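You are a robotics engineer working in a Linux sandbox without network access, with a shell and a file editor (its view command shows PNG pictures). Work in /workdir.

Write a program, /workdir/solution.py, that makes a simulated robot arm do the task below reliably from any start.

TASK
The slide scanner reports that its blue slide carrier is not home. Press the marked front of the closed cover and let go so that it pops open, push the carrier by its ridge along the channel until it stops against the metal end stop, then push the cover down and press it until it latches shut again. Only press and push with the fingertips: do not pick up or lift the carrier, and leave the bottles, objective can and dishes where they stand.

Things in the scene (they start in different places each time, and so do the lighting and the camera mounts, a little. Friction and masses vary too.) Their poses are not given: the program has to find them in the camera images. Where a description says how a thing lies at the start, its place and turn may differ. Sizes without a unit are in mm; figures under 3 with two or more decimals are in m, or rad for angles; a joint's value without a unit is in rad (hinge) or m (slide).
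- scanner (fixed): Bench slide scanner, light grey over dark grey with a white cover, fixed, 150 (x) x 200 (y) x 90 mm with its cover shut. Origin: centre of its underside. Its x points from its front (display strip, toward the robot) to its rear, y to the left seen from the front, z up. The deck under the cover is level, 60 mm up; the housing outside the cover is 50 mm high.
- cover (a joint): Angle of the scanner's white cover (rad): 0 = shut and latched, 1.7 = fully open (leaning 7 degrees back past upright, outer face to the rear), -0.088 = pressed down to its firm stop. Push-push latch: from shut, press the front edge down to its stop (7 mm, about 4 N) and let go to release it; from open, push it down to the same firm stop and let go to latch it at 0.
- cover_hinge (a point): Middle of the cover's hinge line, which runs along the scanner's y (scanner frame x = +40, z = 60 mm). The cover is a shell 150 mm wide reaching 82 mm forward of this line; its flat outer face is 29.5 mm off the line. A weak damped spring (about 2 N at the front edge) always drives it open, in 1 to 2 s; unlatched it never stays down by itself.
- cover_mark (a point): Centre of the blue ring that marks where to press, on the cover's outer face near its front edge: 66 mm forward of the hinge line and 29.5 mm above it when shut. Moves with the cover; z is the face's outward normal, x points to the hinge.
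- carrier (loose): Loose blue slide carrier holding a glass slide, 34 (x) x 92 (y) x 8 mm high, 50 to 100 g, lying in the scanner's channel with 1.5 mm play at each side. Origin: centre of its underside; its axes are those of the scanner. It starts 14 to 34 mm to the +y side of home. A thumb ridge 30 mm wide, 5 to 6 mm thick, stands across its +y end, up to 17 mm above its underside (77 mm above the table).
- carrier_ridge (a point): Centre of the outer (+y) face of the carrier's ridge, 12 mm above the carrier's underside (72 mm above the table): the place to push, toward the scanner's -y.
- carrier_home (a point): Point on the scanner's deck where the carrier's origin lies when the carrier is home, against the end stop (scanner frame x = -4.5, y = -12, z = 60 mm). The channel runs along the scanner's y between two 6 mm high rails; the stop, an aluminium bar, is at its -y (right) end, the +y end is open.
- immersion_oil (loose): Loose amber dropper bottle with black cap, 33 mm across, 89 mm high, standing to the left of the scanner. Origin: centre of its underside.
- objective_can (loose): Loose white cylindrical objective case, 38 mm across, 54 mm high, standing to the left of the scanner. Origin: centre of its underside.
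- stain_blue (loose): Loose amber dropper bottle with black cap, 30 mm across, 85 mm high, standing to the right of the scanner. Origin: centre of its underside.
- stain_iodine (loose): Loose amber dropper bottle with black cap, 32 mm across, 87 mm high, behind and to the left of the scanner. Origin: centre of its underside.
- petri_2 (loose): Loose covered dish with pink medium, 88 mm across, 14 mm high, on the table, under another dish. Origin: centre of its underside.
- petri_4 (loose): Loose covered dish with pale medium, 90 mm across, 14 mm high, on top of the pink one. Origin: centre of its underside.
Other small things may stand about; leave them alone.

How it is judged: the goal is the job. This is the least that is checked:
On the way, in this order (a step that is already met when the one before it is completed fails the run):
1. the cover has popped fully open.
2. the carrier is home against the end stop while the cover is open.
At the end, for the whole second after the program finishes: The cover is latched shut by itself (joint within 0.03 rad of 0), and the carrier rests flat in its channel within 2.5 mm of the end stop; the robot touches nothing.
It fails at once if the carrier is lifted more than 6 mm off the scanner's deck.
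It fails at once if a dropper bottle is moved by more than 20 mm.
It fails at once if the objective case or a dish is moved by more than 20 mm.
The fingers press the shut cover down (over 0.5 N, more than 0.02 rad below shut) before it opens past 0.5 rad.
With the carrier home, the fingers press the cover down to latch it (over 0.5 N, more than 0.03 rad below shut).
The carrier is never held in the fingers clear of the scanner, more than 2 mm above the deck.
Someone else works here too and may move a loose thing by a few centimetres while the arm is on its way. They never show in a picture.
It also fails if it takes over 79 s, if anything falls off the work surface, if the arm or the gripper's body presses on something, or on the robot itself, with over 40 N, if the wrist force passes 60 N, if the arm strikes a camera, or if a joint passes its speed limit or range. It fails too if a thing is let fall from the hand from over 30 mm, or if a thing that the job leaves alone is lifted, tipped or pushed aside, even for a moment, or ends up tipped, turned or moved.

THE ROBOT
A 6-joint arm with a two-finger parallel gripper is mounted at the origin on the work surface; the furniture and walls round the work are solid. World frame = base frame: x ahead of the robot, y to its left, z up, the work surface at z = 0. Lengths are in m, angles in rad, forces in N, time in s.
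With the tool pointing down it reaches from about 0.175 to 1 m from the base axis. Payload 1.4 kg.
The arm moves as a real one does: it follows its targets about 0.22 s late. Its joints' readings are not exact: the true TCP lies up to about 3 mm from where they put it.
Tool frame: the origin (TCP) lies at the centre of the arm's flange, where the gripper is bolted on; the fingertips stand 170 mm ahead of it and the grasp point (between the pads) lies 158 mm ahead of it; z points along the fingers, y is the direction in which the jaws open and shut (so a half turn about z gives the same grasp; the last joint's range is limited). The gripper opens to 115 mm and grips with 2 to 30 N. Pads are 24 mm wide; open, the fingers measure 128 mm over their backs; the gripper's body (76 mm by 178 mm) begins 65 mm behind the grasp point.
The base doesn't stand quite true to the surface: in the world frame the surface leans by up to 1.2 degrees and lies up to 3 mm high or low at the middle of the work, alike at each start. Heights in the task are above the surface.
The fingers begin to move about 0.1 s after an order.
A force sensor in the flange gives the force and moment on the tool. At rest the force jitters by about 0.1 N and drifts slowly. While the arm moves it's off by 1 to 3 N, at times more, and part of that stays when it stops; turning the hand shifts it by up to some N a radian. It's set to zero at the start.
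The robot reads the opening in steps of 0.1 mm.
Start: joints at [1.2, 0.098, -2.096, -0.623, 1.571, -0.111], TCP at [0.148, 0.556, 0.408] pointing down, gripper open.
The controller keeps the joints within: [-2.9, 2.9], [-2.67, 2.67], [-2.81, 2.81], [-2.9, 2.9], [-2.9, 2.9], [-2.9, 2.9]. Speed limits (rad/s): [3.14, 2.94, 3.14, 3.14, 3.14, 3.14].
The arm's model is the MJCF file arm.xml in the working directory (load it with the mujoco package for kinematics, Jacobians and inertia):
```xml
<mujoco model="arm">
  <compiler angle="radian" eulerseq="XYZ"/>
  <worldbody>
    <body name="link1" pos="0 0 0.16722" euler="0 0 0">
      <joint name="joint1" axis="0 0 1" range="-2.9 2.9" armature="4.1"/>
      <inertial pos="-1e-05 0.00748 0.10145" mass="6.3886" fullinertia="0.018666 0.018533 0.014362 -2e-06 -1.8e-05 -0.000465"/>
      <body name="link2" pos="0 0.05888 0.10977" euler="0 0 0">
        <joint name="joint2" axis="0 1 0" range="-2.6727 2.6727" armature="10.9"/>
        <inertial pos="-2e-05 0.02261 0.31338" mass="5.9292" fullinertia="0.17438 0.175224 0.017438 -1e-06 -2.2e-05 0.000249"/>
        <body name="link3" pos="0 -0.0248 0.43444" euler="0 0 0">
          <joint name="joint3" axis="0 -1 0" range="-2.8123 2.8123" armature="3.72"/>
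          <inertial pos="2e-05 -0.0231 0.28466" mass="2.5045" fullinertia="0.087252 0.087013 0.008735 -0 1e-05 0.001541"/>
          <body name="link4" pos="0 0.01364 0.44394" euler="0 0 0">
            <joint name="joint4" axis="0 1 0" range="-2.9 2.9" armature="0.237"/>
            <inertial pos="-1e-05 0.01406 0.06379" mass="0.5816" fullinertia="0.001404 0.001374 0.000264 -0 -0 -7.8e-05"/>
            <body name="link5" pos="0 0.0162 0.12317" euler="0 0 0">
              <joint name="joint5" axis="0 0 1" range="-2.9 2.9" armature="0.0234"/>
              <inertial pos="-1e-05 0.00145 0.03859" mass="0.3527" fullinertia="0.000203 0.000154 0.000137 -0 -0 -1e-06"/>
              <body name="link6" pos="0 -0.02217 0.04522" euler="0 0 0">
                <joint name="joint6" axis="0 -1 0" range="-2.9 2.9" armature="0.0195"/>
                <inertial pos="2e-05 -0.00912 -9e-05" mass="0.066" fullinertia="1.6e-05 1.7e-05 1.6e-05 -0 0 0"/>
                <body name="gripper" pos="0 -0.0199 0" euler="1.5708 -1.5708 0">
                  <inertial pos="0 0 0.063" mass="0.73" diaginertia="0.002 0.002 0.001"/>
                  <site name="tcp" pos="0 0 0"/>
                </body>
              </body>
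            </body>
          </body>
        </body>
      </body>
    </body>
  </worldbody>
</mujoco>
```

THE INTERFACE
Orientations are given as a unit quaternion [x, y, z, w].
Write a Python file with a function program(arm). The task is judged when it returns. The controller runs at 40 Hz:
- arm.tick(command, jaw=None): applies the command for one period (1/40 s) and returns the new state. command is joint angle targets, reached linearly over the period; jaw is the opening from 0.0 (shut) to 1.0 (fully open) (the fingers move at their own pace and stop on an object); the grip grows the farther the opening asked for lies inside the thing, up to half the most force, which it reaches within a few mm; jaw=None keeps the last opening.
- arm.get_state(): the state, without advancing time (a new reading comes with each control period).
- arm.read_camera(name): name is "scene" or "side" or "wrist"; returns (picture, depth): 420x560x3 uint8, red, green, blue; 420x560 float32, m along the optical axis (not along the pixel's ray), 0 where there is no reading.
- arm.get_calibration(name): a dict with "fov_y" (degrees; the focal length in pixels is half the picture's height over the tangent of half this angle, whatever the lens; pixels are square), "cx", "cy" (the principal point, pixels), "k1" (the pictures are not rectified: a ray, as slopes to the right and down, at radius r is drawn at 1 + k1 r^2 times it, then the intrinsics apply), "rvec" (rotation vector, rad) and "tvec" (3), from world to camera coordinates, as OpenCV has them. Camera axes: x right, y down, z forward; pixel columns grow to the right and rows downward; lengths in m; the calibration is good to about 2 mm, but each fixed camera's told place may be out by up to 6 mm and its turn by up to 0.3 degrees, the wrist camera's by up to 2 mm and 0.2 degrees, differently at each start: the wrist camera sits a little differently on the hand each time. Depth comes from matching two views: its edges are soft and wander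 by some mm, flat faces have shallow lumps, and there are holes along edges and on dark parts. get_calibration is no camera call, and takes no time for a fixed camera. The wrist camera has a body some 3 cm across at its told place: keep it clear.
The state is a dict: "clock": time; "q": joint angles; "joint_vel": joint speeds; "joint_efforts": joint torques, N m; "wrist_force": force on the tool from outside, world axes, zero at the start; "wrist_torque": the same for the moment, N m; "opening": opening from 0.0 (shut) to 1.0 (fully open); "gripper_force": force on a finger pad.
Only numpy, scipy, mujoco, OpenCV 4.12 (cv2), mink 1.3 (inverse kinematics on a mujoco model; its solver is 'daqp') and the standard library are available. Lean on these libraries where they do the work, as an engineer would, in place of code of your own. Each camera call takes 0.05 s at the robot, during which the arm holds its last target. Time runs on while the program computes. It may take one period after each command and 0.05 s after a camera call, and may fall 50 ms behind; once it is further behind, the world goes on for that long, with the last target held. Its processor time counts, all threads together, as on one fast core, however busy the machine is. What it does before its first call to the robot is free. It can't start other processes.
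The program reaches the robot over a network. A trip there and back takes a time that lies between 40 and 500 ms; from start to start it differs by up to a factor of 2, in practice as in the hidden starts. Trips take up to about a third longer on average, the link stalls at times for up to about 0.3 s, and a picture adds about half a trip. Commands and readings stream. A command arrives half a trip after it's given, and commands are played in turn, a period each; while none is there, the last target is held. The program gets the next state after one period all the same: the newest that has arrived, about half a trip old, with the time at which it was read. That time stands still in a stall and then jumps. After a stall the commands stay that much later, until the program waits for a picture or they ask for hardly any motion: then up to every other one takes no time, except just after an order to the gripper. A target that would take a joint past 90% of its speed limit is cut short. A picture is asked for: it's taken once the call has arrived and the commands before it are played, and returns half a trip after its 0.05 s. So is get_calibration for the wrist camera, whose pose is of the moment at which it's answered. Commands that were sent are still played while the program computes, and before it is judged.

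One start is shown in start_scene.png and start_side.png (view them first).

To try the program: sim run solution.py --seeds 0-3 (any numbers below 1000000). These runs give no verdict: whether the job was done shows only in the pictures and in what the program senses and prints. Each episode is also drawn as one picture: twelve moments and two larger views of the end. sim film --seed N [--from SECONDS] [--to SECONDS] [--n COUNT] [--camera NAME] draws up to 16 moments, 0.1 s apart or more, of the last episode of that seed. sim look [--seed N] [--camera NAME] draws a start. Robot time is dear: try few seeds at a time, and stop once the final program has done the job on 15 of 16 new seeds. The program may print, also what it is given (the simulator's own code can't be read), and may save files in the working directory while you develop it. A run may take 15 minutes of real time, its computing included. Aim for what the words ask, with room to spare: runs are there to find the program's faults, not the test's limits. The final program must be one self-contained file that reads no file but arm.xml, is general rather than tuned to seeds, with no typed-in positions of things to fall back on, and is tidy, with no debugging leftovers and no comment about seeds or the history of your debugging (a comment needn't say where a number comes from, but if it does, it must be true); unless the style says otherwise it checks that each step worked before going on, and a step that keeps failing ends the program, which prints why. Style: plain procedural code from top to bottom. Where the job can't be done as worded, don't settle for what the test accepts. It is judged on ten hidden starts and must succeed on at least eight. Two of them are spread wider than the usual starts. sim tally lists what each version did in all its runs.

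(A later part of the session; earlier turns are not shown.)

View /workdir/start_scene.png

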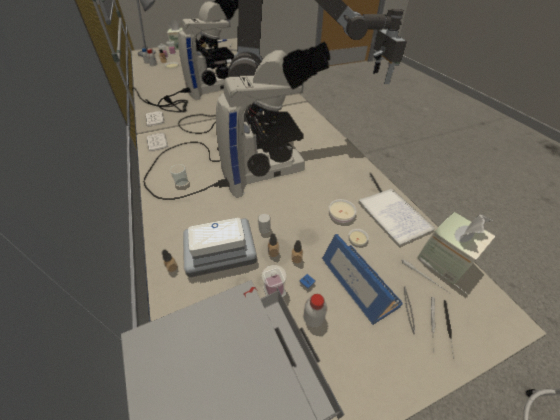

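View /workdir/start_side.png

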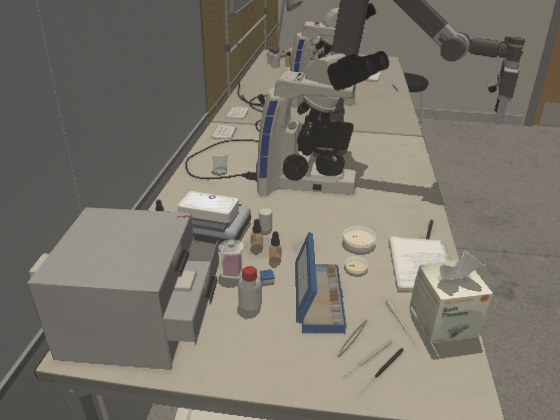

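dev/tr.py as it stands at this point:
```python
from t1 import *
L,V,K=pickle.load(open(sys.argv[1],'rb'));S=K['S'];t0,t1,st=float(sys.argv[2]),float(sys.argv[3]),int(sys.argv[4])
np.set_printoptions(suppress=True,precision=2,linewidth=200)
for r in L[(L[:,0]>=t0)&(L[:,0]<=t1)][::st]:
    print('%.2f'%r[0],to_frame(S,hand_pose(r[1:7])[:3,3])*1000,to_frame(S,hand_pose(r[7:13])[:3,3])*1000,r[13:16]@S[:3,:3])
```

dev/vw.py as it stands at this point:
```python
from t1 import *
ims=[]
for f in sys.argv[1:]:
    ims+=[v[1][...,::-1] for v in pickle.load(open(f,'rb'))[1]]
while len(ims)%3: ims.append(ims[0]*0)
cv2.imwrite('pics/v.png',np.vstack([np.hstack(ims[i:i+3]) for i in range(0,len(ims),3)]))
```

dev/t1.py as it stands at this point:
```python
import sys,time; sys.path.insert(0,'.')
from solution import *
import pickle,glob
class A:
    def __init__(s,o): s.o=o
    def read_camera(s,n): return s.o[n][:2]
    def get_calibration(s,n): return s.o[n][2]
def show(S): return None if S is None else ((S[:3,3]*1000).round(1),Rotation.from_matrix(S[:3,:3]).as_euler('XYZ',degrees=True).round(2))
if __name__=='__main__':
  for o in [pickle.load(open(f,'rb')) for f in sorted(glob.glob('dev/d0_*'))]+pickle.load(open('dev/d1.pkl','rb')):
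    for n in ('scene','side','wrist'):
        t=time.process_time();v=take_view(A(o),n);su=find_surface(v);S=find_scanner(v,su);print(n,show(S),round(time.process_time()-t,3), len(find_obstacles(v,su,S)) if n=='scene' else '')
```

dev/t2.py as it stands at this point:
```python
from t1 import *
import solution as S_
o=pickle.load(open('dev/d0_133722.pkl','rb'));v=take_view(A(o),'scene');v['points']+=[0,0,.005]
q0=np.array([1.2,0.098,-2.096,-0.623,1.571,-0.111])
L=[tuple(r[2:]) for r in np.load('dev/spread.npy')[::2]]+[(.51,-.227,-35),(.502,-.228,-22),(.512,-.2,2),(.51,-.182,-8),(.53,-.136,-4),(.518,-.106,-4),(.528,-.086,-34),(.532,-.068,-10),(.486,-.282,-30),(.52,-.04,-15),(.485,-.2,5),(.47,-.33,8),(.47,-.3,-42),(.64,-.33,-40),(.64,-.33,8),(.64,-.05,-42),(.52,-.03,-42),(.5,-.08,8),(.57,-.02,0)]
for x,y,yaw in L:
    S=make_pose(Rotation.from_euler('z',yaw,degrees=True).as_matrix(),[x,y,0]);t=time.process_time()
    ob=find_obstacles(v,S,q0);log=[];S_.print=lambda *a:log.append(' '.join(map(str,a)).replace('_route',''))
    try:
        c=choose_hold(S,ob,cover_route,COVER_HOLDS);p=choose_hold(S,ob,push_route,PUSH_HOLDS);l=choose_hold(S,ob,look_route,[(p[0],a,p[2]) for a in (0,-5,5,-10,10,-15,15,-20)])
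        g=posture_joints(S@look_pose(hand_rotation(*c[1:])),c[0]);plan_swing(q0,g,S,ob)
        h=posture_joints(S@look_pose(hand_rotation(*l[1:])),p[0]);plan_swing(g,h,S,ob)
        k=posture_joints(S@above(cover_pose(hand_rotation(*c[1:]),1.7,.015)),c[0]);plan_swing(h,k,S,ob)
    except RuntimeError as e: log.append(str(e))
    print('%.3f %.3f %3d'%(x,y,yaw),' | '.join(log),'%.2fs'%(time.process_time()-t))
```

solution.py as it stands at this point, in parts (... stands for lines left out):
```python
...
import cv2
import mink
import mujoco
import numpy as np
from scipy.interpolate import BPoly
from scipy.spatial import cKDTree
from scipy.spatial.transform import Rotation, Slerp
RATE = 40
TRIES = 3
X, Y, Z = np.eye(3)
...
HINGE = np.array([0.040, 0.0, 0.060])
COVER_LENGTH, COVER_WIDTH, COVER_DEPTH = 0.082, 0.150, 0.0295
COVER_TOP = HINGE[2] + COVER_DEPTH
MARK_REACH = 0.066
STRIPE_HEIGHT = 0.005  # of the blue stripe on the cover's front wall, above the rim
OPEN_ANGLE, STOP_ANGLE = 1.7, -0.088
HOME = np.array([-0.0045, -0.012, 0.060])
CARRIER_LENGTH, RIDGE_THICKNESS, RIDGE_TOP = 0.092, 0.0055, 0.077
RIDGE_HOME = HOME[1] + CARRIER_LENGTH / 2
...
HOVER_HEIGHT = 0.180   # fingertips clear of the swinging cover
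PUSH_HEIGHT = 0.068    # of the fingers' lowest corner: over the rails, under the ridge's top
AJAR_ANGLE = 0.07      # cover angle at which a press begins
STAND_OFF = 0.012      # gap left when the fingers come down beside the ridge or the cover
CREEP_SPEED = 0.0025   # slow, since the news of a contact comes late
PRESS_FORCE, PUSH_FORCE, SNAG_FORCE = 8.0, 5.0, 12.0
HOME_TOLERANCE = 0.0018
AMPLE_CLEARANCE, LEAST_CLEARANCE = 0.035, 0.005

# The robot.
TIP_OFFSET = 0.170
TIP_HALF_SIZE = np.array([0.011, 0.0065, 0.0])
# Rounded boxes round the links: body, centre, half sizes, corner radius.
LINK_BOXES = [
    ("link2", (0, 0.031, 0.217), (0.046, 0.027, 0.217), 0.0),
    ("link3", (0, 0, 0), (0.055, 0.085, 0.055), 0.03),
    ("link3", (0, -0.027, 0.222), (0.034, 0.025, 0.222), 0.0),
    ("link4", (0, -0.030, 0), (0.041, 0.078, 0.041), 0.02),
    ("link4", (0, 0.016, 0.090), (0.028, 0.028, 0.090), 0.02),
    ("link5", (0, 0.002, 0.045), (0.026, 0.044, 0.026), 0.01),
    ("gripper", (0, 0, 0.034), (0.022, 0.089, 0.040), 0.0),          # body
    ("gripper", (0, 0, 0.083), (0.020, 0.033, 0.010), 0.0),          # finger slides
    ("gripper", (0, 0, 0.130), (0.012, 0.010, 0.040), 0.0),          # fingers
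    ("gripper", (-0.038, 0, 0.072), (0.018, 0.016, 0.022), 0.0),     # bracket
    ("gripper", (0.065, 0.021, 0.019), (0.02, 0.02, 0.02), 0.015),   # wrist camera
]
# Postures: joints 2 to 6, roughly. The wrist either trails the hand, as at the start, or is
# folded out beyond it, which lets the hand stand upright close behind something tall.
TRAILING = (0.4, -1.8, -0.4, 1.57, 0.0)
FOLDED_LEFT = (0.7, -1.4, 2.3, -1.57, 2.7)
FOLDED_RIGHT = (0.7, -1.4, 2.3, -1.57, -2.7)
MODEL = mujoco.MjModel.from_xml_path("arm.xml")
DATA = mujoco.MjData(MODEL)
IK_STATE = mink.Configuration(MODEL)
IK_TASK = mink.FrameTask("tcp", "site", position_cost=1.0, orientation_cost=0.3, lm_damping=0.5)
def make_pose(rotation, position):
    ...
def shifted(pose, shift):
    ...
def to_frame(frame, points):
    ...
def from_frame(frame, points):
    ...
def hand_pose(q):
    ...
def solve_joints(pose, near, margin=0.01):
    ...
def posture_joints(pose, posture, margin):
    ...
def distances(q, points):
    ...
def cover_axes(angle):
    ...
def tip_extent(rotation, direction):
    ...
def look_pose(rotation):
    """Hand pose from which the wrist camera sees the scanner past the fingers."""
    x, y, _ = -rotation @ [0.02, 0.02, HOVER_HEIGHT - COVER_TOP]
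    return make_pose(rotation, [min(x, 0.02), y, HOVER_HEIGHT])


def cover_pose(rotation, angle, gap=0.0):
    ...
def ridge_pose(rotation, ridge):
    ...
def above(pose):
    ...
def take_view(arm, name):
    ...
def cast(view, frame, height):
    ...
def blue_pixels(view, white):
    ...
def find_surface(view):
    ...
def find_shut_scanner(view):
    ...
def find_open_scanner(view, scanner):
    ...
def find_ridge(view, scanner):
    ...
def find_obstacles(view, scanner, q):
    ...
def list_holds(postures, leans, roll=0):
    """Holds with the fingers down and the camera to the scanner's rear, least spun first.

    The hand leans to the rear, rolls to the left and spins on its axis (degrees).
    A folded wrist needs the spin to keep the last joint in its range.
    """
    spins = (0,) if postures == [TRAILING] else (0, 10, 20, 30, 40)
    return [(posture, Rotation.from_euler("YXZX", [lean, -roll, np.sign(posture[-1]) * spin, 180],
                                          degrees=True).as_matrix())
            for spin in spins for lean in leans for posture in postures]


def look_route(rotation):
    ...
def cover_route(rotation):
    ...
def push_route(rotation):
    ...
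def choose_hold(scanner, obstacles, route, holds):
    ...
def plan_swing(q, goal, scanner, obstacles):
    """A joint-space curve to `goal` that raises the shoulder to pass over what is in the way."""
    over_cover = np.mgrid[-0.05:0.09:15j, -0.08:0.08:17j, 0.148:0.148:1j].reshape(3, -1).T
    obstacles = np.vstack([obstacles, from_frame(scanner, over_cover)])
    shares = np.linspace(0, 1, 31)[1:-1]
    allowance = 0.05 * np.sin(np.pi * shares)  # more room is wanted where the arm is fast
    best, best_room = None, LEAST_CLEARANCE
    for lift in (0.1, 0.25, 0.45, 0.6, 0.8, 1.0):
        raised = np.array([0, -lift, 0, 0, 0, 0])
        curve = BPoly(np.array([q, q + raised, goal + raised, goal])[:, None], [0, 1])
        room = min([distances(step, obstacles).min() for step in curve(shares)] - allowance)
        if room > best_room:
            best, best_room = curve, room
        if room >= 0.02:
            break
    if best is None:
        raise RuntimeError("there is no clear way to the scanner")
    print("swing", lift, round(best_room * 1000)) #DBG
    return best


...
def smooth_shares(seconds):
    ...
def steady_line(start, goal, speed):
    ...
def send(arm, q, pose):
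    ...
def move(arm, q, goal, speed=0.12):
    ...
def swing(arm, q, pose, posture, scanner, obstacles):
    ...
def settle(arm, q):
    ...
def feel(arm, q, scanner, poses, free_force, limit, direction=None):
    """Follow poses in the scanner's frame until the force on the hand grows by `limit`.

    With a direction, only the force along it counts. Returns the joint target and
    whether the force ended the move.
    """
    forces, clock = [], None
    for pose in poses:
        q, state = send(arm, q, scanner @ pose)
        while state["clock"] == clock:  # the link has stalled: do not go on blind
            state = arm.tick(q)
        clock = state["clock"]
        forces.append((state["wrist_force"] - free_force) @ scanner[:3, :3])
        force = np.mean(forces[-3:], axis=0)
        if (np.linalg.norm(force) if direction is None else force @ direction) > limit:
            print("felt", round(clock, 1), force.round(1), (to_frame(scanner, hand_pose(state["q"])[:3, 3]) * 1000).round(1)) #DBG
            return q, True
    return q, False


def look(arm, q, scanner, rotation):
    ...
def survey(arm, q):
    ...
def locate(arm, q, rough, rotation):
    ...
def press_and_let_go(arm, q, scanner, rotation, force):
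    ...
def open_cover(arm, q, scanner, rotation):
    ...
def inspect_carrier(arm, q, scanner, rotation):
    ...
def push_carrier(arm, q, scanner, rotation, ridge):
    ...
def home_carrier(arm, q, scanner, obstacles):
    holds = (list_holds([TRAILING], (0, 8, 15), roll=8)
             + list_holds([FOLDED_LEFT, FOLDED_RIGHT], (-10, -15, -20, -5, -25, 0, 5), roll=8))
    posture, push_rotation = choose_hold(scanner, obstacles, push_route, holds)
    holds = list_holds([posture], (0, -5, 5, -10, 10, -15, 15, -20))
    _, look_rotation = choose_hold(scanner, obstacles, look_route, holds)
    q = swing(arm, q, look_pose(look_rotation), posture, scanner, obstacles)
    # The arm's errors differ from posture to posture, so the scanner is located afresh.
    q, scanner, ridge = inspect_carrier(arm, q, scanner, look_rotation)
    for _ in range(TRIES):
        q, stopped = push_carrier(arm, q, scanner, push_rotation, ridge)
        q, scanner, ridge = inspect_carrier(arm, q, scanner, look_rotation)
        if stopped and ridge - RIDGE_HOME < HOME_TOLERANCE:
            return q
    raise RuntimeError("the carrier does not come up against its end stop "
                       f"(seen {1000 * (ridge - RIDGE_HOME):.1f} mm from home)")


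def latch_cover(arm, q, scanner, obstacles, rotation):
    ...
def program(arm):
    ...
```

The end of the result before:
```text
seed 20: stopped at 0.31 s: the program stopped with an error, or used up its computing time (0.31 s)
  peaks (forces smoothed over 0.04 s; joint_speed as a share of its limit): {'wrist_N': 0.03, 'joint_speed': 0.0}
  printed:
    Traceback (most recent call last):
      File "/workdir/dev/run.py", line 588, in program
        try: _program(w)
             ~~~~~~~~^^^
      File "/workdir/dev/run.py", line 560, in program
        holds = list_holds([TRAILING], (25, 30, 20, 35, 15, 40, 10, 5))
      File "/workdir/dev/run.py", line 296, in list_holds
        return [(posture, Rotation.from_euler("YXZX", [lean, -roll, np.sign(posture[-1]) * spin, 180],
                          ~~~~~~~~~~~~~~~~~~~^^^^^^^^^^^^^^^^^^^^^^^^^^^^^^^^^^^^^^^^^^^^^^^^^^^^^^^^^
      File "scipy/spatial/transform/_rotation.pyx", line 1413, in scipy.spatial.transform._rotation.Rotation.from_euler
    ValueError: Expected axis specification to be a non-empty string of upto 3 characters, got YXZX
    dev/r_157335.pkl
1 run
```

```bash
cd /workdir; python - <<'E'
s=open('solution.py').read()
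s=s.replace('''    return [(posture, Rotation.from_euler("YXZX", [lean, -roll, np.sign(posture[-1]) * spin, 180],
                                          degrees=True).as_matrix())
''','''    fingers_down = np.diag([1.0, -1.0, -1.0])
    return [(posture, Rotation.from_euler("YXZ", [lean, -roll, np.sign(posture[-1]) * spin],
                                          degrees=True).as_matrix() @ fingers_down)
''')
open('solution.py','w').write(s)
E
cat solution.py dev/wrap.py > dev/run.py; sim run dev/run.py --seeds 20
```

```text
seed 20: ran (53.82 s, 0.93 s of it while the program computed)
  peaks (forces smoothed over 0.04 s; joint_speed as a share of its limit): {'wrist_N': 14.42, 'joint_speed': 0.69}
  printed:
    cover_route 0.0 [25.  0.] 48
    swing 0.45 50
    scanner [ 572.  -158.8   -1.3] [-15.7 -14.9] [-5.6  2.3  0.3]
    felt 12.9 [-1.9 -0.5  8.3] [-34.3  -0.   86. ]
    push_route -2.7 [-25. -20.] 45
    look_route -2.7 [-10. -30.] 42
    swing 0.25 36
    ridge 14.5 shift [-0.8 -0.6  0.3]
    felt 30.4 [-1.8  5.   0.7] [-4.6 40.4 73. ]
    ridge -1.1 shift [ 0. -0.  0.]
    swing 0.25 37
    felt 49.2 [-4.4 -0.7  8.4] [-34.3  -0.   85.9]
    Done: the carrier is home and the cover is latched.
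    dev/r_157335.pkl
seed 20 drawn, picture: /workdir/pics/film_8_20.png
1 run
```

View /workdir/pics/film_8_20.png

```bash
cd /workdir; python dev/tr.py dev/r_157335.pkl 8 14.5 12; python dev/tr.py dev/r_157335.pkl 24 32 8;python dev/tr.py dev/r_157335.pkl 39.5 51 8; python dev/vw.py dev/r_157335.pkl
```

View /workdir/pics/v.png

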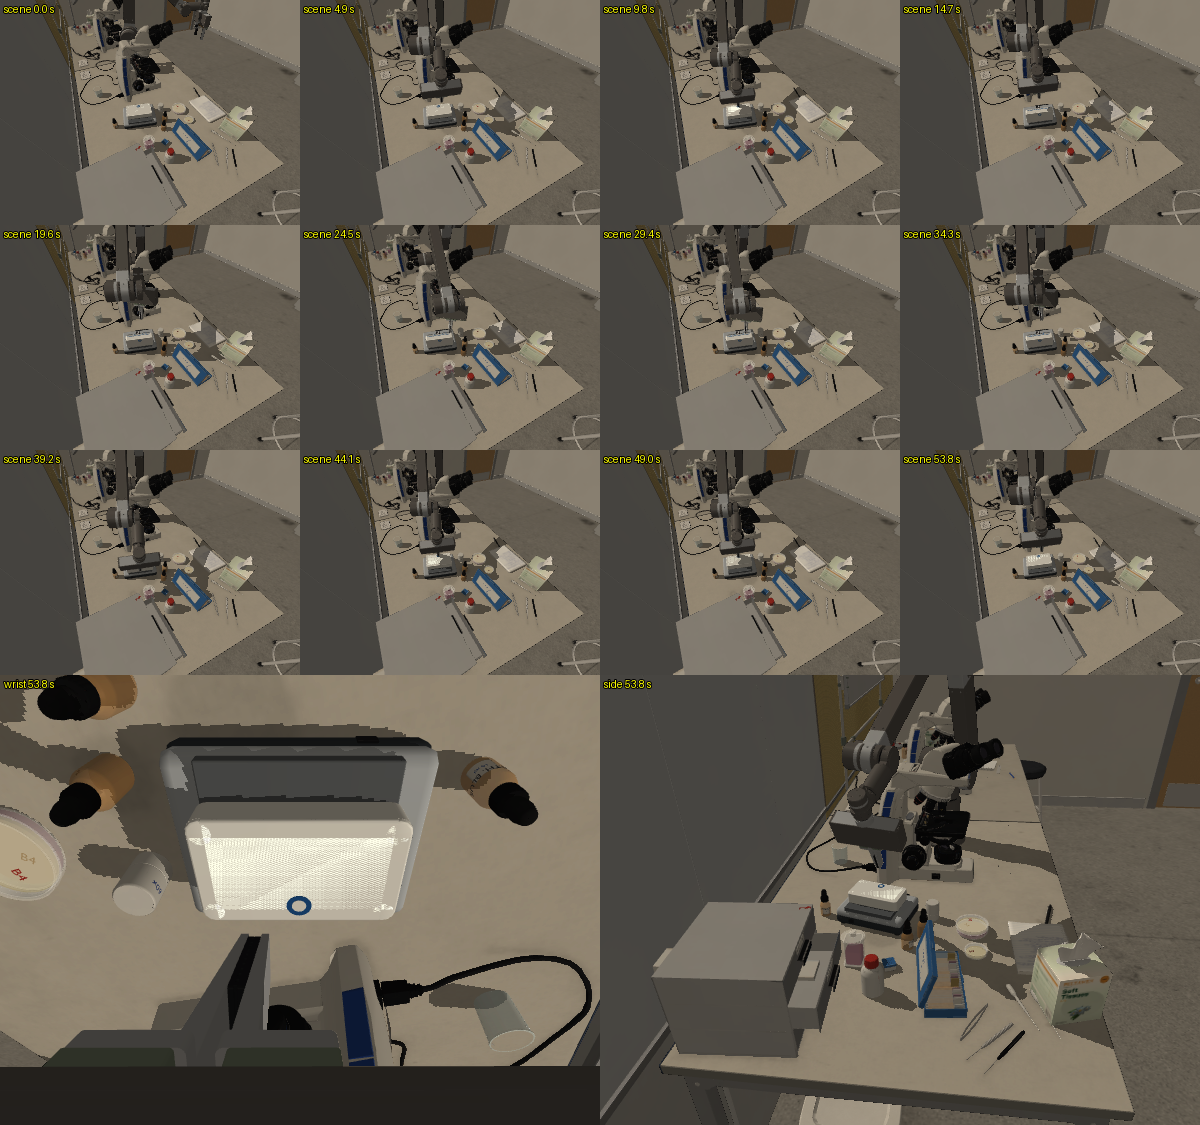

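```text
8.02 [-29.66   0.    95.85] [-29.13   0.    96.72] [ 6.09 -0.89 -1.31]
8.32 [-30.06   0.    95.17] [-29.54  -0.    96.04] [ 5.67 -1.15 -1.59]
8.62 [-30.46   0.    94.49] [-29.94  -0.    95.37] [ 6.23 -1.33 -1.58]
8.92 [-30.84   0.    93.8 ] [-30.34  -0.    94.68] [ 5.78 -1.66 -1.45]
9.22 [-31.23   0.    93.1 ] [-30.73   0.01  93.99] [ 5.9  -1.45 -1.31]
9.52 [-31.6   0.   92.4] [-31.11   0.    93.31] [ 6.19 -1.03 -0.58]
9.82 [-31.97   0.    91.7 ] [-31.41   0.    92.65] [ 6.39 -1.41 -0.27]
10.12 [-32.32   0.    90.99] [-31.64  -0.01  92.12] [ 6.34 -1.47  0.69]
10.42 [-32.68   0.    90.28] [-32.08  -0.01  91.28] [ 6.58 -1.1   0.75]
10.72 [-33.02   0.    89.56] [-32.46  -0.01  90.54] [ 7.07 -1.06  0.06]
11.02 [-33.36   0.    88.84] [-32.83  -0.02  89.81] [ 6.76 -1.16  0.03]
11.32 [-33.68   0.    88.11] [-33.27  -0.01  89.03] [ 6.43 -1.93  0.68]
11.62 [-34.     0.    87.38] [-33.55  -0.01  88.35] [ 6.92 -1.42  0.35]
11.92 [-34.32   0.    86.64] [-33.89  -0.01  87.6 ] [ 6.8  -1.41  0.07]
12.22 [-34.62   0.    85.9 ] [-34.23  -0.01  86.85] [ 6.53 -1.87  0.36]
12.52 [-34.92   0.    85.16] [-34.35  -0.01  86.32] [ 5.78 -1.77  1.81]
12.82 [-35.21   0.    84.41] [-34.28  -0.02  86.07] [ 4.4  -1.53  6.35]
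13.12 [-34.99   0.    90.58] [-34.22  -0.04  85.89] [ 2.64 -1.19 10.21]
13.42 [-33.58   0.   119.68] [-35.5    0.07  86.78] [ 6.43 -1.31  0.14]
13.72 [-31.81   0.   156.04] [-34.49  -0.13 110.49] [ 7.09 -1.68 -1.51]
14.02 [-30.73   0.   178.37] [-31.9   -0.5  146.34] [ 6.27 -1.17 -2.27]
14.32 [-11.54   7.55 180.  ] [-30.59  -0.33 172.73] [ 5.84 -0.72 -1.15]
24.00 [-5.31 69.61 79.76] [-5.33 69.62 82.76] [ 4.61 -2.68  1.29]
24.20 [-5.31 69.61 78.16] [-5.32 69.63 81.21] [ 5.18 -2.57  1.58]
24.40 [-5.31 69.61 76.56] [-5.31 69.63 79.65] [ 5.05 -2.54  1.77]
24.60 [-5.31 69.61 74.96] [-5.31 69.64 78.05] [ 4.27 -2.28  2.24]
24.80 [-5.31 69.61 73.36] [-5.3  69.64 76.45] [ 4.03 -2.56  2.22]
25.00 [-5.31 67.51 73.36] [-5.31 69.64 74.84] [ 4.37 -2.77  1.66]
25.20 [-5.31 65.12 73.36] [-5.41 69.6  73.63] [ 4.61 -1.75  1.82]
25.40 [-5.31 62.72 73.36] [-5.51 67.68 73.02] [ 4.7  -2.42  1.47]
25.60 [-5.31 60.33 73.36] [-5.6  64.98 72.5 ] [ 4.82 -2.31  1.53]
25.80 [-5.31 57.93 73.36] [-5.39 62.52 73.1 ] [ 5.14 -2.24  2.07]
26.00 [-5.31 55.53 73.36] [-5.31 60.14 73.34] [ 5.15 -2.66  1.56]
26.20 [-5.31 53.14 73.36] [-5.32 57.75 73.33] [ 4.09 -2.95  1.77]
26.40 [-5.31 50.74 73.36] [-5.3  55.39 73.35] [ 5.08 -1.99  2.25]
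26.60 [-5.31 48.35 73.36] [-5.3  52.99 73.35] [ 4.87 -2.01  2.06]
26.80 [-5.31 46.96 73.36] [-5.3  50.58 73.36] [ 5.33 -2.19  2.17]
27.00 [-5.31 46.47 73.36] [-5.31 48.25 73.37] [ 4.67 -2.13  2.26]
27.20 [-5.31 45.97 73.36] [-5.3  47.08 73.36] [ 4.58 -1.99  1.47]
27.40 [-5.31 45.47 73.36] [-5.3  46.5  73.36] [ 4.29 -1.87  1.8 ]
27.60 [-5.31 44.97 73.36] [-5.3  45.97 73.35] [ 4.65 -1.58  1.72]
27.80 [-5.31 44.47 73.36] [-5.3  45.44 73.37] [ 4.65 -1.12  1.5 ]
28.00 [-5.31 43.98 73.36] [-5.3  44.94 73.36] [ 4.81 -1.48  1.57]
28.20 [-5.31 43.48 73.36] [-5.31 44.44 73.36] [ 5.16 -1.44  1.95]
28.40 [-5.31 42.98 73.36] [-5.3  43.93 73.36] [ 5.72 -1.37  2.45]
28.60 [-5.31 42.48 73.36] [-5.3  43.44 73.36] [ 5.34 -0.86  2.21]
28.80 [-5.31 41.99 73.36] [-5.31 42.94 73.36] [ 5.09 -0.77  1.88]
29.00 [-5.31 41.49 73.36] [-5.31 42.45 73.36] [ 4.81 -0.87  2.28]
29.20 [-5.31 40.99 73.36] [-5.3  41.95 73.36] [ 4.9  -0.71  2.14]
29.40 [-5.31 40.49 73.36] [-5.3  41.45 73.36] [ 4.42 -1.37  2.14]
29.60 [-5.31 39.99 73.36] [-5.3  40.96 73.36] [ 4.6  -1.62  2.27]
29.80 [-5.31 39.5  73.36] [-5.31 40.52 73.35] [ 4.62 -1.26  2.39]
30.00 [-5.31 39.   73.36] [-5.37 40.21 73.31] [ 4.38 -0.25  2.36]
30.20 [-5.31 38.5  73.36] [-5.38 39.96 73.32] [3.8  0.81 2.52]
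30.40 [-5.31 38.09 73.36] [-5.39 39.72 73.34] [3.46 2.91 2.94]
30.60 [-5.31 39.92 73.36] [-5.39 39.6  73.35] [3.46 4.31 2.56]
30.80 [-5.31 42.89 73.36] [-5.4  39.58 73.36] [3.1  4.45 2.51]
31.00 [-5.31 44.07 73.56] [-5.51 39.88 73.45] [3.58 0.87 1.91]
31.20 [-5.31 44.07 89.03] [-4.94 41.56 74.08] [ 3.71 -2.78  1.43]
31.40 [ -5.31  44.07 122.19] [-5.79 43.32 75.37] [ 5.08 -3.43  1.47]
31.60 [ -5.31  44.07 157.54] [-5.83 43.83 93.43] [ 4.26 -2.37  1.16]
31.80 [ -5.31  44.07 178.52] [ -4.73  44.02 126.94] [ 4.96 -2.35  0.86]
32.00 [ -6.82  42.64 180.35] [ -4.45  44.09 158.72] [ 4.34 -2.07  1.34]
39.52 [ 88.06   0.   119.72] [ 97.05   0.13 116.88] [ 5.25 -1.82 -1.27]
39.72 [ 86.68   0.   120.86] [ 92.24   0.06 118.81] [ 5.43 -0.74 -1.36]
39.92 [ 83.    -0.   123.65] [ 88.87   0.03 120.08] [ 6.72 -0.53 -1.53]
40.12 [ 76.85  -0.   127.56] [ 86.58   0.   121.29] [ 7.63 -0.18 -1.73]
40.32 [ 68.1   -0.   131.79] [ 82.17  -0.01 123.85] [ 7.83 -1.32 -2.22]
40.52 [ 56.85  -0.   135.32] [ 75.73  -0.01 128.01] [ 7.8  -1.18 -2.89]
40.72 [ 43.58  -0.   137.09] [ 66.87  -0.01 132.17] [ 7.71 -1.37 -1.65]
40.92 [ 29.2   -0.   136.31] [ 55.6   -0.02 135.46] [ 7.87 -1.59 -2.11]
41.12 [ 14.9    0.   132.65] [ 42.42  -0.03 136.92] [ 6.87 -1.74 -1.86]
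41.32 [  1.9    0.   126.42] [ 28.25  -0.04 135.81] [ 7.52 -1.84 -1.75]
41.52 [ -8.92   0.   118.48] [ 14.24  -0.04 131.89] [ 7.77 -0.75 -0.95]
41.72 [-16.39   0.   112.07] [  1.55  -0.02 125.58] [ 7.98 -0.74 -0.73]
41.92 [-21.74   0.   106.65] [ -8.96  -0.01 117.95] [ 8.35 -1.64 -0.73]
42.12 [-25.38   0.   102.21] [-16.07  -0.03 111.91] [ 7.68 -1.75 -0.47]
42.32 [-27.45   0.    99.31] [-21.43  -0.03 106.57] [ 7.94 -1.46 -0.27]
42.52 [-28.13   0.    98.3 ] [-24.95  -0.02 102.58] [ 7.94 -1.34  0.13]
42.72 [-28.13   0.    98.3 ] [-26.95  -0.01 100.29] [ 7.5  -0.58  0.3 ]
42.92 [-28.13   0.    98.3 ] [-27.73  -0.01  99.12] [ 7.92 -0.79  1.08]
43.12 [-28.16   0.    98.24] [-28.11  -0.01  98.46] [ 7.58 -1.11  0.79]
43.32 [-28.45   0.    97.8 ] [-28.16  -0.01  98.34] [ 7.02 -1.41  0.98]
43.52 [-28.73   0.    97.36] [-28.25  -0.    98.16] [ 7.   -1.49  0.97]
43.72 [-29.01   0.    96.92] [-28.49  -0.01  97.76] [ 7.2  -1.56  0.91]
43.92 [-29.28   0.    96.47] [-28.74  -0.01  97.33] [ 7.1  -1.28  0.73]
44.12 [-29.56   0.    96.02] [-29.    -0.    96.91] [ 7.44 -1.28  0.94]
44.32 [-29.83   0.    95.57] [-29.26  -0.01  96.46] [ 7.95 -1.85  1.13]
44.52 [-30.09   0.    95.12] [-29.53  -0.01  96.01] [ 7.49 -1.91  1.12]
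44.72 [-30.36   0.    94.66] [-29.78  -0.01  95.57] [ 7.57 -1.58  1.21]
44.92 [-30.62   0.    94.2 ] [-30.04  -0.01  95.12] [ 7.6  -1.92  1.44]
45.12 [-30.88   0.    93.74] [-30.3   -0.01  94.66] [ 7.72 -2.02  1.43]
45.32 [-31.13   0.    93.28] [-30.56  -0.01  94.21] [ 8.07 -2.05  1.93]
45.52 [-31.38   0.    92.81] [-30.83  -0.01  93.74] [ 7.92 -1.82  1.62]
45.72 [-31.63   0.    92.35] [-31.1   -0.01  93.27] [ 8.35 -1.81  1.25]
45.92 [-31.87   0.    91.88] [-31.37  -0.    92.8 ] [ 9.21 -1.7   0.72]
46.12 [-32.12   0.    91.41] [-31.63   0.    92.32] [ 8.96 -1.38  0.94]
46.32 [-32.35   0.    90.93] [-31.87  -0.    91.86] [ 8.58 -1.3   1.14]
46.52 [-32.59   0.    90.46] [-32.08  -0.    91.41] [ 8.39 -1.86  1.02]
46.72 [-32.82   0.    89.98] [-32.35   0.01  90.93] [ 7.99 -1.87  1.09]
46.92 [-33.05   0.    89.5 ] [-32.93   0.03  90.2 ] [ 7.16 -1.71  0.86]
47.12 [-33.27   0.    89.02] [-33.12   0.03  89.74] [ 7.17 -1.69  0.57]
47.32 [-33.49   0.    88.53] [-33.27   0.03  89.33] [ 7.14 -1.83  0.19]
47.52 [-33.71   0.    88.05] [-33.47   0.02  88.86] [ 6.7  -1.91  0.63]
47.72 [-33.93   0.    87.56] [-33.69   0.03  88.37] [ 6.26 -1.67  1.87]
47.92 [-34.14   0.    87.07] [-33.75   0.03  88.1 ] [ 5.89 -1.29  1.93]
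48.12 [-34.34   0.    86.58] [-33.98   0.04  87.53] [ 5.71 -1.81  1.49]
48.32 [-34.55   0.    86.09] [-34.16  -0.    87.03] [ 5.8  -1.88  1.4 ]
48.52 [-34.75   0.    85.59] [-34.35  -0.    86.55] [ 5.69 -2.09  1.22]
48.72 [-34.94   0.    85.09] [-34.36  -0.    86.27] [ 5.26 -2.01  2.9 ]
48.92 [-35.14   0.    84.59] [-34.33  -0.    86.1 ] [ 4.1  -1.63  6.03]
49.12 [-35.33   0.    84.09] [-34.31  -0.01  85.97] [ 3.28 -1.88  8.81]
49.32 [-35.2    0.    87.48] [-34.28  -0.01  85.85] [ 2.51 -1.67 11.52]
49.52 [-34.49   0.   102.05] [-34.28  -0.02  85.78] [ 2.23 -1.18 12.79]
49.72 [-33.39   0.   124.32] [-36.33   0.12  87.9 ] [ 6.91 -0.62 -1.18]
49.92 [-32.2    0.   148.57] [-35.27  -0.06 103.72] [ 6.37 -1.57 -1.47]
50.12 [-31.21   0.   168.55] [-32.98  -0.38 127.11] [ 6.06 -0.55 -2.  ]
50.32 [-30.69   0.   179.11] [-31.69  -0.6  150.13] [ 6.25 -2.13 -1.29]
50.52 [-22.48   3.23 180.  ] [-30.77  -0.38 168.39] [ 5.92 -1.66 -1.49]
50.72 [  8.53  15.47 180.  ] [-30.15   0.16 177.32] [ 5.77 -1.75 -1.72]
50.92 [ 20.  20. 180.] [-16.24   5.68 180.75] [ 5.11 -1.49 -1.5 ]
```

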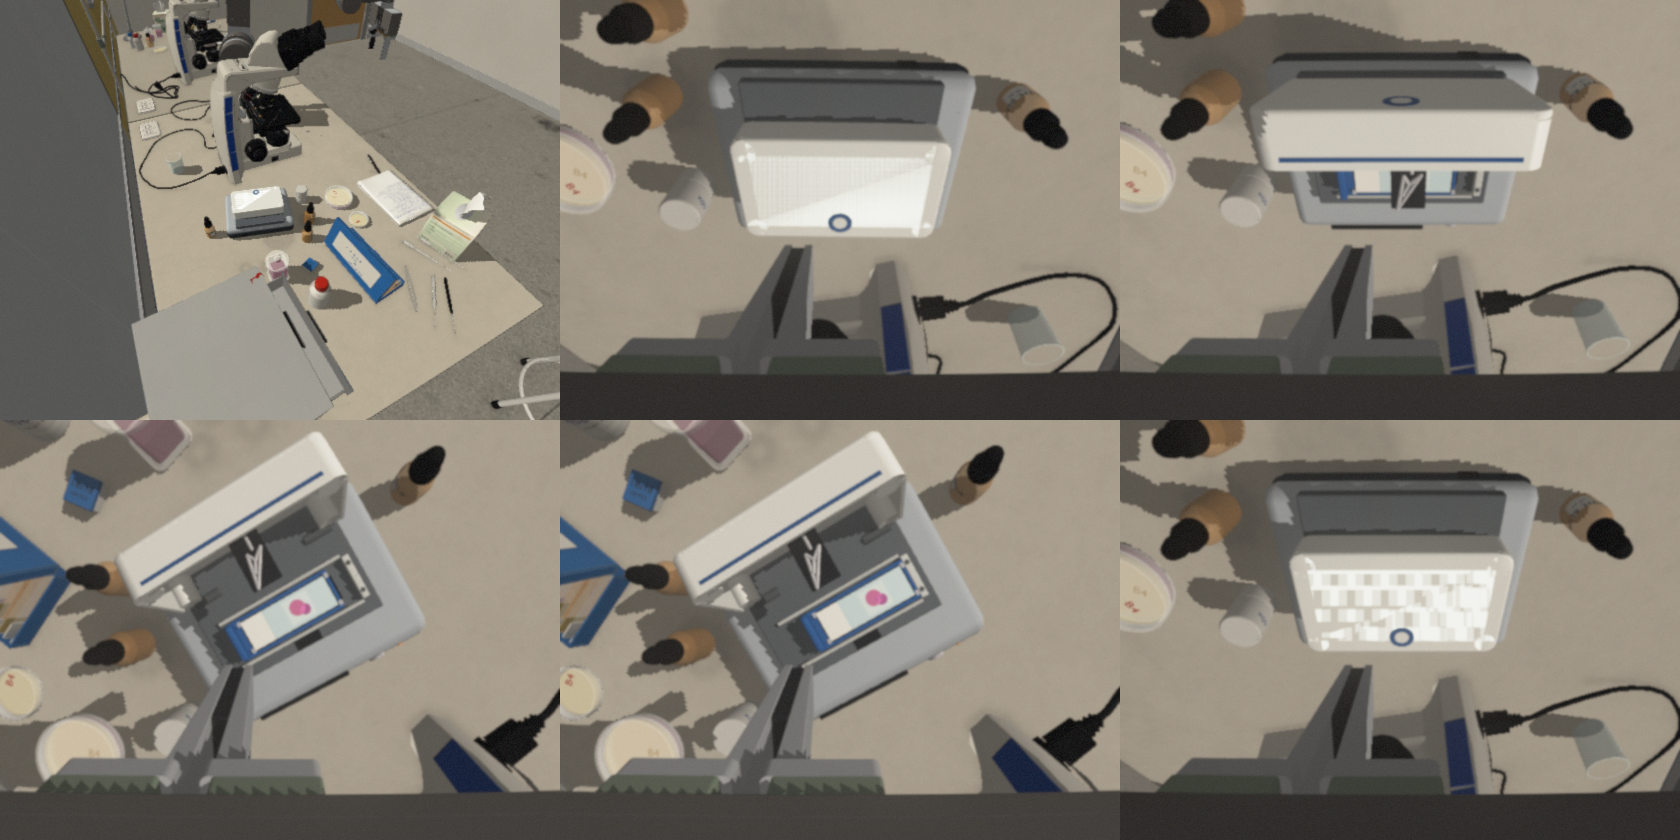

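```bash
cd /workdir; python - <<'E'
s=open('solution.py').read()
s=s.replace('''    """Hand pose from which the wrist camera sees the scanner past the fingers."""
    x, y, _ = -rotation @ [0.02, 0.02, HOVER_HEIGHT - COVER_TOP]
''','''    """Hand pose from which the wrist camera sees the scanner; the fingers hide only its front."""
    sight = rotation @ (TIP_OFFSET * Z - CAMERA_OFFSET)
    x, y, _ = [-0.06, 0.025, 0.0] + sight * (HOVER_HEIGHT - RIDGE_TOP) / sight[2]
''')
s=s.replace('TIP_HALF_SIZE = np','CAMERA_OFFSET = np.array([0.065, 0.021, 0.019])\nTIP_HALF_SIZE = np',1)
s=s.replace('("gripper", (0.065, 0.021, 0.019), (0.02, 0.02, 0.02), 0.015),   # wrist camera','("gripper", CAMERA_OFFSET, (0.020, 0.020, 0.020), 0.015),        # wrist camera')
s=s.replace('''    forces, clock = [], None
''','''    forces, clocks = [], []
''').replace('''        while state["clock"] == clock:  # the link has stalled: do not go on blind
            state = arm.tick(q)
        clock = state["clock"]
''','''        while clocks[-3:] == 3 * [state["clock"]]:  # the link has stalled: do not go on blind
            state = arm.tick(q)
        clocks.append(state["clock"])
''').replace('round(clock, 1)','round(clocks[-1], 1)')
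open('solution.py','w').write(s)
E
cat > dev/t2.py <<'E'
from t1 import *
import solution as S_
from multiprocessing import Pool
q0=np.array([1.2,0.098,-2.096,-0.623,1.571,-0.111])
fs=sorted(glob.glob('dev/d0_*'));VS=[]
for f in fs:
    v=take_view(A(pickle.load(open(f,'rb'))),'scene');v['points']-=[0,0,find_shut_scanner(v)[2,3]+.001];VS.append(v)
class Fake:
    def __init__(s): s.q=[q0]
    def tick(s,c,jaw=None): s.q.append(np.array(c));return dict(clock=len(s.q)/40,q=c,wrist_force=np.zeros(3))
    def get_state(s): return dict(q=q0)
def one(a):
    i,(x,y,yaw)=a;r=np.random.default_rng(i)
    S=make_pose(Rotation.from_euler('z',yaw,degrees=True).as_matrix(),[x,y,0]);ob=find_obstacles(VS[i%4],S,q0)
    loc=to_frame(S,ob[ob[:,2]<.2])
    if np.any((abs(loc[:,0])<.078)&(abs(loc[:,1])<.103)): return None
    S2=make_pose(Rotation.from_euler('z',yaw+r.uniform(-2,2),degrees=True).as_matrix(),[x,y,0]+r.uniform(-.006,.006,3))
    log=[];S_.print=lambda *a:log.append(' '.join(map(str,a)).replace('_route',''));S_.KEEP={}
    S_.survey=lambda arm,q:(S,ob);S_.take_view=lambda *a:None;S_.find_shut_scanner=lambda v:S2;S_.find_open_scanner=lambda v,s:S2
    rs=iter([.068,.034]);S_.find_ridge=lambda *a:next(rs);S_.push_carrier=lambda *a:(push_carrier(*a)[0],True)
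    f=Fake();S_.program(f);Q=np.array(f.q);o2=ob+S2[:3,3]-S[:3,3]
    d=[distances(q,o2).min() for q in Q[::6]]
    return '%.3f %.3f %3d minclr %d t %.1f v %.2f '%(x,y,yaw,min(d)*1000,len(Q)/40,abs(np.diff(Q,axis=0)).max(initial=0)*40)+' | '.join(l for l in log if l[:5] not in('scann','ridge'))[:150]
if __name__=='__main__':
    r=np.random.default_rng(1);L=[(r.uniform(.465,.64),r.uniform(-.35,-.03),r.uniform(-43,10)) for i in range(int(sys.argv[1]))]
    R=[l for l in Pool(4).map(one,list(enumerate(L))) if l];R.sort(key=lambda l:int(l.split()[4]))
    print(len(R));print('\n'.join(R[:14]));print('stopped:');print('\n'.join(l for l in R if 'Stopped' in l));print('tmax',max(float(l.split()[6]) for l in R),'vmax',max(float(l.split()[8]) for l in R))
E
OMP_NUM_THREADS=1 python dev/t2.py 240
```

```text
224
0.478 -0.042 -14 minclr 8 t 51.9 v 2.13 cover 0.0 [40.  0.] 16 | swing 1.0 14 | push -2.7 [  5. -10.] 19 | look -2.7 [  5. -20.] 48 | swing 1.0 14 | swing 1.0 19 | Done: the carrier is home 
0.481 -0.283   9 minclr 10 t 49.4 v 2.24 cover 0.0 [35.  0.] 41 | swing 0.45 22 | push 2.7 [ 5. 20.] 12 | look 2.7 [0. 0.] 46 | swing 0.25 31 | swing 0.25 30 | Done: the carrier is home and t
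0.482 -0.059  -2 minclr 10 t 15.0 v 0.76 cover 0.0 [40.  0.] 13 | swing 1.0 21 | push 2.7 [ 5. 20.] 22 | look 2.7 [ 5. 10.] 53 | Stopped: there is no clear way to the scanner.
0.562 -0.054 -42 minclr 12 t 45.0 v 1.17 cover 0.0 [30.  0.] 35 | swing 0.45 39 | push 0.0 [15. -0.] 12 | look 0.0 [15.  0.] 55 | swing 0.25 33 | swing 0.1 23 | Done: the carrier is home and 
0.475 -0.227 -13 minclr 14 t 51.0 v 2.23 cover 0.0 [35.  0.] 41 | swing 0.6 26 | push 2.7 [-5. 40.] 15 | look 2.7 [5. 0.] 51 | swing 0.25 25 | swing 0.25 37 | Done: the carrier is home and th
0.515 -0.047   7 minclr 14 t 48.5 v 2.22 cover 0.0 [40.  0.] 21 | swing 0.45 28 | push 2.7 [ 0. 10.] 28 | look 2.7 [0. 0.] 61 | swing 1.0 9 | swing 0.25 22 | Done: the carrier is home and the
0.500 -0.034  -2 minclr 16 t 50.1 v 2.23 cover 0.0 [40.  0.] 20 | swing 0.45 21 | push -2.7 [ -5. -20.] 22 | look -2.7 [  0. -30.] 49 | swing 1.0 17 | swing 0.6 21 | Done: the carrier is home
0.522 -0.048   8 minclr 16 t 48.5 v 2.22 cover 0.0 [40.  0.] 23 | swing 0.45 33 | push 2.7 [ 0. 10.] 28 | look 2.7 [0. 0.] 65 | swing 1.0 14 | swing 0.25 27 | Done: the carrier is home and th
0.478 -0.268  -2 minclr 18 t 49.2 v 2.23 cover 0.0 [30.  0.] 35 | swing 0.6 30 | push 2.7 [ 0. 10.] 20 | look 2.7 [0. 0.] 66 | swing 0.25 28 | swing 0.25 33 | Done: the carrier is home and th
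0.466 -0.266 -20 minclr 21 t 51.3 v 2.23 cover 0.0 [30.  0.] 39 | swing 0.6 30 | push 2.7 [-5. 40.] 27 | look 2.7 [-5.  0.] 40 | swing 0.45 34 | swing 0.25 25 | Done: the carrier is home and 
0.551 -0.039 -27 minclr 21 t 49.5 v 2.23 cover 0.0 [40.  0.] 45 | swing 0.45 44 | push -2.7 [-15.   0.] 19 | look -2.7 [0. 0.] 50 | swing 0.25 33 | swing 0.25 38 | Done: the carrier is home a
0.488 -0.226 -25 minclr 21 t 49.8 v 2.23 cover 0.0 [30.  0.] 39 | swing 0.6 32 | push 2.7 [-15.  30.] 26 | look 2.7 [ 0. 20.] 50 | swing 0.25 28 | swing 0.25 38 | Done: the carrier is home an
0.469 -0.296  -3 minclr 21 t 49.2 v 2.23 cover 0.0 [30.  0.] 37 | swing 0.6 33 | push 2.7 [ 5. -0.] 22 | look 2.7 [0. 0.] 37 | swing 0.45 24 | swing 0.6 31 | Done: the carrier is home and the
0.506 -0.339  -2 minclr 22 t 52.2 v 1.94 cover 0.0 [25.  0.] 73 | swing 0.45 42 | push 2.7 [-10.   0.] 48 | look 2.7 [ 0. 40.] 23 | swing 0.8 25 | swing 0.8 25 | Done: the carrier is home and
stopped:
0.482 -0.059  -2 minclr 10 t 15.0 v 0.76 cover 0.0 [40.  0.] 13 | swing 1.0 21 | push 2.7 [ 5. 20.] 22 | look 2.7 [ 5. 10.] 53 | Stopped: there is no clear way to the scanner.
tmax 52.2 vmax 2.24
```

```bash
cd /workdir; python - <<'E'
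s=open('solution.py').read()
s=s.replace('(0, 10, 20, 30, 40)','(0, 10, -10, 20, -20, 30, 40)').replace('0.05 * np.sin(np.pi * shares)  #','0.05 * np.sin(np.pi * shares) ** 2  #')
s=s.replace('''    holds = (list_holds([TRAILING], (0, 8, 15), roll=8)
             + list_holds([FOLDED_LEFT, FOLDED_RIGHT], (-10, -15, -20, -5, -25, 0, 5), roll=8))
''','''    # The open cover limits the rearward lean; the roll keeps the hand off the cover's latch tab.
    holds = list_holds([TRAILING], (0, 8, 15), roll=8)
    holds += list_holds([FOLDED_LEFT, FOLDED_RIGHT], (-10, -15, -20, -5, -25, 0, 5), roll=4)
''')
open('solution.py','w').write(s)
E
OMP_NUM_THREADS=1 python dev/t2.py 240;cat solution.py dev/wrap.py > dev/run.py; sim run dev/run.py --seeds 34,8,53,11 | tee dev/last.txt
```

```text
224
0.478 -0.042 -14 minclr 8 t 51.9 v 2.13 cover 0.0 [40.  0.] 16 | swing 1.0 24 | push -2.7 [  0. -10.] 28 | look -2.7 [  5. -20.] 48 | swing 1.0 24 | swing 0.8 30 | Done: the carrier is home 
0.481 -0.283   9 minclr 10 t 49.2 v 2.24 cover 0.0 [35.  0.] 41 | swing 0.45 23 | push 2.7 [ 5. 20.] 11 | look 2.7 [0. 0.] 46 | swing 0.25 31 | swing 0.25 30 | Done: the carrier is home and t
0.482 -0.059  -2 minclr 10 t 51.4 v 2.23 cover 0.0 [40.  0.] 13 | swing 1.0 31 | push 2.7 [ 0. 20.] 26 | look 2.7 [ 5. 10.] 53 | swing 1.0 11 | swing 0.25 22 | Done: the carrier is home and t
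0.515 -0.047   7 minclr 14 t 49.7 v 2.22 cover 0.0 [40.  0.] 21 | swing 0.45 34 | push 2.7 [ 0. 10.] 31 | look 2.7 [0. 0.] 61 | swing 1.0 19 | swing 0.25 30 | Done: the carrier is home and th
0.500 -0.034  -2 minclr 16 t 50.1 v 2.23 cover 0.0 [40.  0.] 20 | swing 0.45 27 | push -2.7 [  0. -20.] 29 | look -2.7 [  0. -30.] 49 | swing 1.0 28 | swing 0.6 29 | Done: the carrier is home
0.522 -0.048   8 minclr 16 t 49.7 v 2.22 cover 0.0 [40.  0.] 23 | swing 0.45 39 | push 2.7 [-5. 10.] 30 | look 2.7 [0. 0.] 65 | swing 1.0 24 | swing 0.25 35 | Done: the carrier is home and th
0.466 -0.266 -20 minclr 19 t 51.3 v 2.23 cover 0.0 [30.  0.] 39 | swing 0.6 31 | push 2.7 [-5. 40.] 26 | look 2.7 [-5.  0.] 40 | swing 0.25 23 | swing 0.25 26 | Done: the carrier is home and 
0.478 -0.268  -2 minclr 19 t 50.2 v 2.23 cover 0.0 [30.  0.] 35 | swing 0.6 31 | push 2.7 [-0. 30.] 21 | look 2.7 [0. 0.] 66 | swing 0.25 38 | swing 0.25 33 | Done: the carrier is home and th
0.475 -0.227 -13 minclr 19 t 49.3 v 2.23 cover 0.0 [35.  0.] 41 | swing 0.6 28 | push 2.7 [ 0. 10.] 20 | look 2.7 [5. 0.] 51 | swing 0.25 31 | swing 0.25 42 | Done: the carrier is home and th
0.483 -0.224 -35 minclr 21 t 50.0 v 2.22 cover 0.0 [35.  0.] 52 | swing 0.6 34 | push 2.7 [-15.  40.] 28 | look 2.7 [ 0. 30.] 52 | swing 0.25 35 | swing 0.25 43 | Done: the carrier is home an
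0.482 -0.230 -18 minclr 21 t 49.2 v 2.24 cover 0.0 [35.  0.] 50 | swing 0.45 21 | push 2.7 [-5. 20.] 24 | look 2.7 [ 0. 10.] 42 | swing 0.25 27 | swing 0.25 42 | Done: the carrier is home and
0.506 -0.339  -2 minclr 21 t 52.2 v 1.94 cover 0.0 [25.  0.] 73 | swing 0.45 43 | push 2.7 [-10.   0.] 35 | look 2.7 [ 0. 40.] 23 | swing 0.8 30 | swing 0.8 30 | Done: the carrier is home and
0.488 -0.226 -25 minclr 23 t 49.9 v 2.22 cover 0.0 [30.  0.] 39 | swing 0.6 34 | push -2.7 [-10. -20.] 29 | look -2.7 [  5. -30.] 50 | swing 0.25 33 | swing 0.25 40 | Done: the carrier is hom
0.562 -0.054 -42 minclr 23 t 50.2 v 2.23 cover 0.0 [30.  0.] 35 | swing 0.45 45 | push -2.7 [-25.   0.] 21 | look -2.7 [0. 0.] 37 | swing 0.25 38 | swing 0.25 43 | Done: the carrier is home a
stopped:

tmax 52.2 vmax 2.24
seed 34: ran (53.72 s, 0.76 s of it while the program computed)
  peaks (forces smoothed over 0.04 s; joint_speed as a share of its limit): {'wrist_N': 15.17, 'joint_speed': 0.69}
  printed:
    cover_route 0.0 [35.  0.] 38
    swing 0.45 41
    scanner [530.  -68.7  -1.2] [-10.7  -9.7] [-6.1  4.7 -1.1]
    felt 12.3 [-0.7 -0.5  8.4] [-35.8  -0.   88. ]
    push_route -2.7 [-10. -20.] 42
    look_route -2.7 [  0. -30.] 62
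    swing 0.25 33
    ridge 28.4 shift [ 0.5  0.2 -0.2]
    felt 30.6 [-1.6  5.3 -0.7] [-4.6 41.8 70.1]
    ridge -1.2 shift [-0.  -0.1  0. ]
    swing 0.25 42
    felt 49.1 [-2.7 -0.1  8.1] [-35.8  -0.   87.9]
    Done: the carrier is home and the cover is latched.
    dev/r_154610.pkl
seed 8: ran (52.68 s, 0.77 s of it while the program computed)
  peaks (forces smoothed over 0.04 s; joint_speed as a share of its limit): {'wrist_N': 15.1, 'joint_speed': 0.69}
  printed:
    cover_route 0.0 [35.  0.] 42
    swing 0.45 32
    scanner [ 517.3 -109.5   -1. ] [-6.  -5.1] [-7.6 -0.9  6.6]
    felt 12.5 [-0.3  0.4  8.3] [-35.8  -0.1  88. ]
    push_route 2.7 [-10.  20.] 38
    look_route 2.7 [ 0. 10.] 46
    swing 0.25 38
    ridge 20.3 shift [-1.9 -0.2  0.4]
    felt 29.6 [-0.6  5.1  0.2] [-4.5 42.6 70.3]
    ridge -1.1 shift [0. 0. 0.]
    swing 0.25 43
    felt 48.0 [-3.1  2.2  8.4] [-35.9  -0.   87.9]
    Done: the carrier is home and the cover is latched.
    dev/r_131212.pkl
seed 53: ran (54.69 s, 0.81 s of it while the program computed)
  peaks (forces smoothed over 0.04 s; joint_speed as a share of its limit): {'wrist_N': 16.05, 'joint_speed': 0.68}
  printed:
    cover_route 0.0 [35.  0.] 48
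    swing 0.45 30
    scanner [ 511.5 -201.5   -1.9] [-0.6  0.5] [-5.  -4.9 -0.4]
    felt 12.9 [0.4 1.7 8.2] [-35.4  -0.1  89. ]
    push_route 2.7 [-10.   0.] 36
    look_route 2.7 [0. 0.] 44
    swing 0.25 38
    ridge 25.4 shift [-0.9 -0.3  0.8]
    felt 31.1 [-0.3  5.3 -0. ] [-4.6 39.5 70.4]
    ridge -1.2 shift [ 0.  -0.3  0. ]
    swing 0.25 44
    felt 49.7 [-1.8  2.1  8.2] [-35.5  -0.1  88.9]
    Done: the carrier is home and the cover is latched.
    dev/r_137401.pkl
seed 11: ran (49.63 s, 1.07 s of it while the program computed)
  peaks (forces smoothed over 0.04 s; joint_speed as a share of its limit): {'wrist_N': 15.05, 'joint_speed': 0.37}
  printed:
    cover_route 0.0 [25.  0.] 51
    swing 0.45 47
    scanner [ 504.4 -309.    -1.8] [-34.5 -31.7] [-0.6  4.2  0.6]
    felt 13.4 [-1.3  1.   8. ] [-33.9  -0.   86.8]
    push_route 0.0 [15. -0.] 42
    look_route 0.0 [5. 0.] 49
    swing 0.1 22
    ridge 30.9 shift [-1.2  0.4 -1.6]
    felt 28.8 [-1.2  5.3  0.9] [-4.6 40.5 71.7]
    ridge -1.2 shift [ 0.  -0.   0.2]
    swing 0.1 27
    felt 45.0 [-3.9  0.2  8.1] [-33.9  -0.   86.7]
    Done: the carrier is home and the cover is latched.
    dev/r_133629.pkl
seed 8 drawn, picture: /workdir/pics/film_12_8.png
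seed 11 drawn, picture: /workdir/pics/film_12_11.png
seed 34 drawn, picture: /workdir/pics/film_12_34.png
seed 53 drawn, picture: /workdir/pics/film_12_53.png
4 run
```

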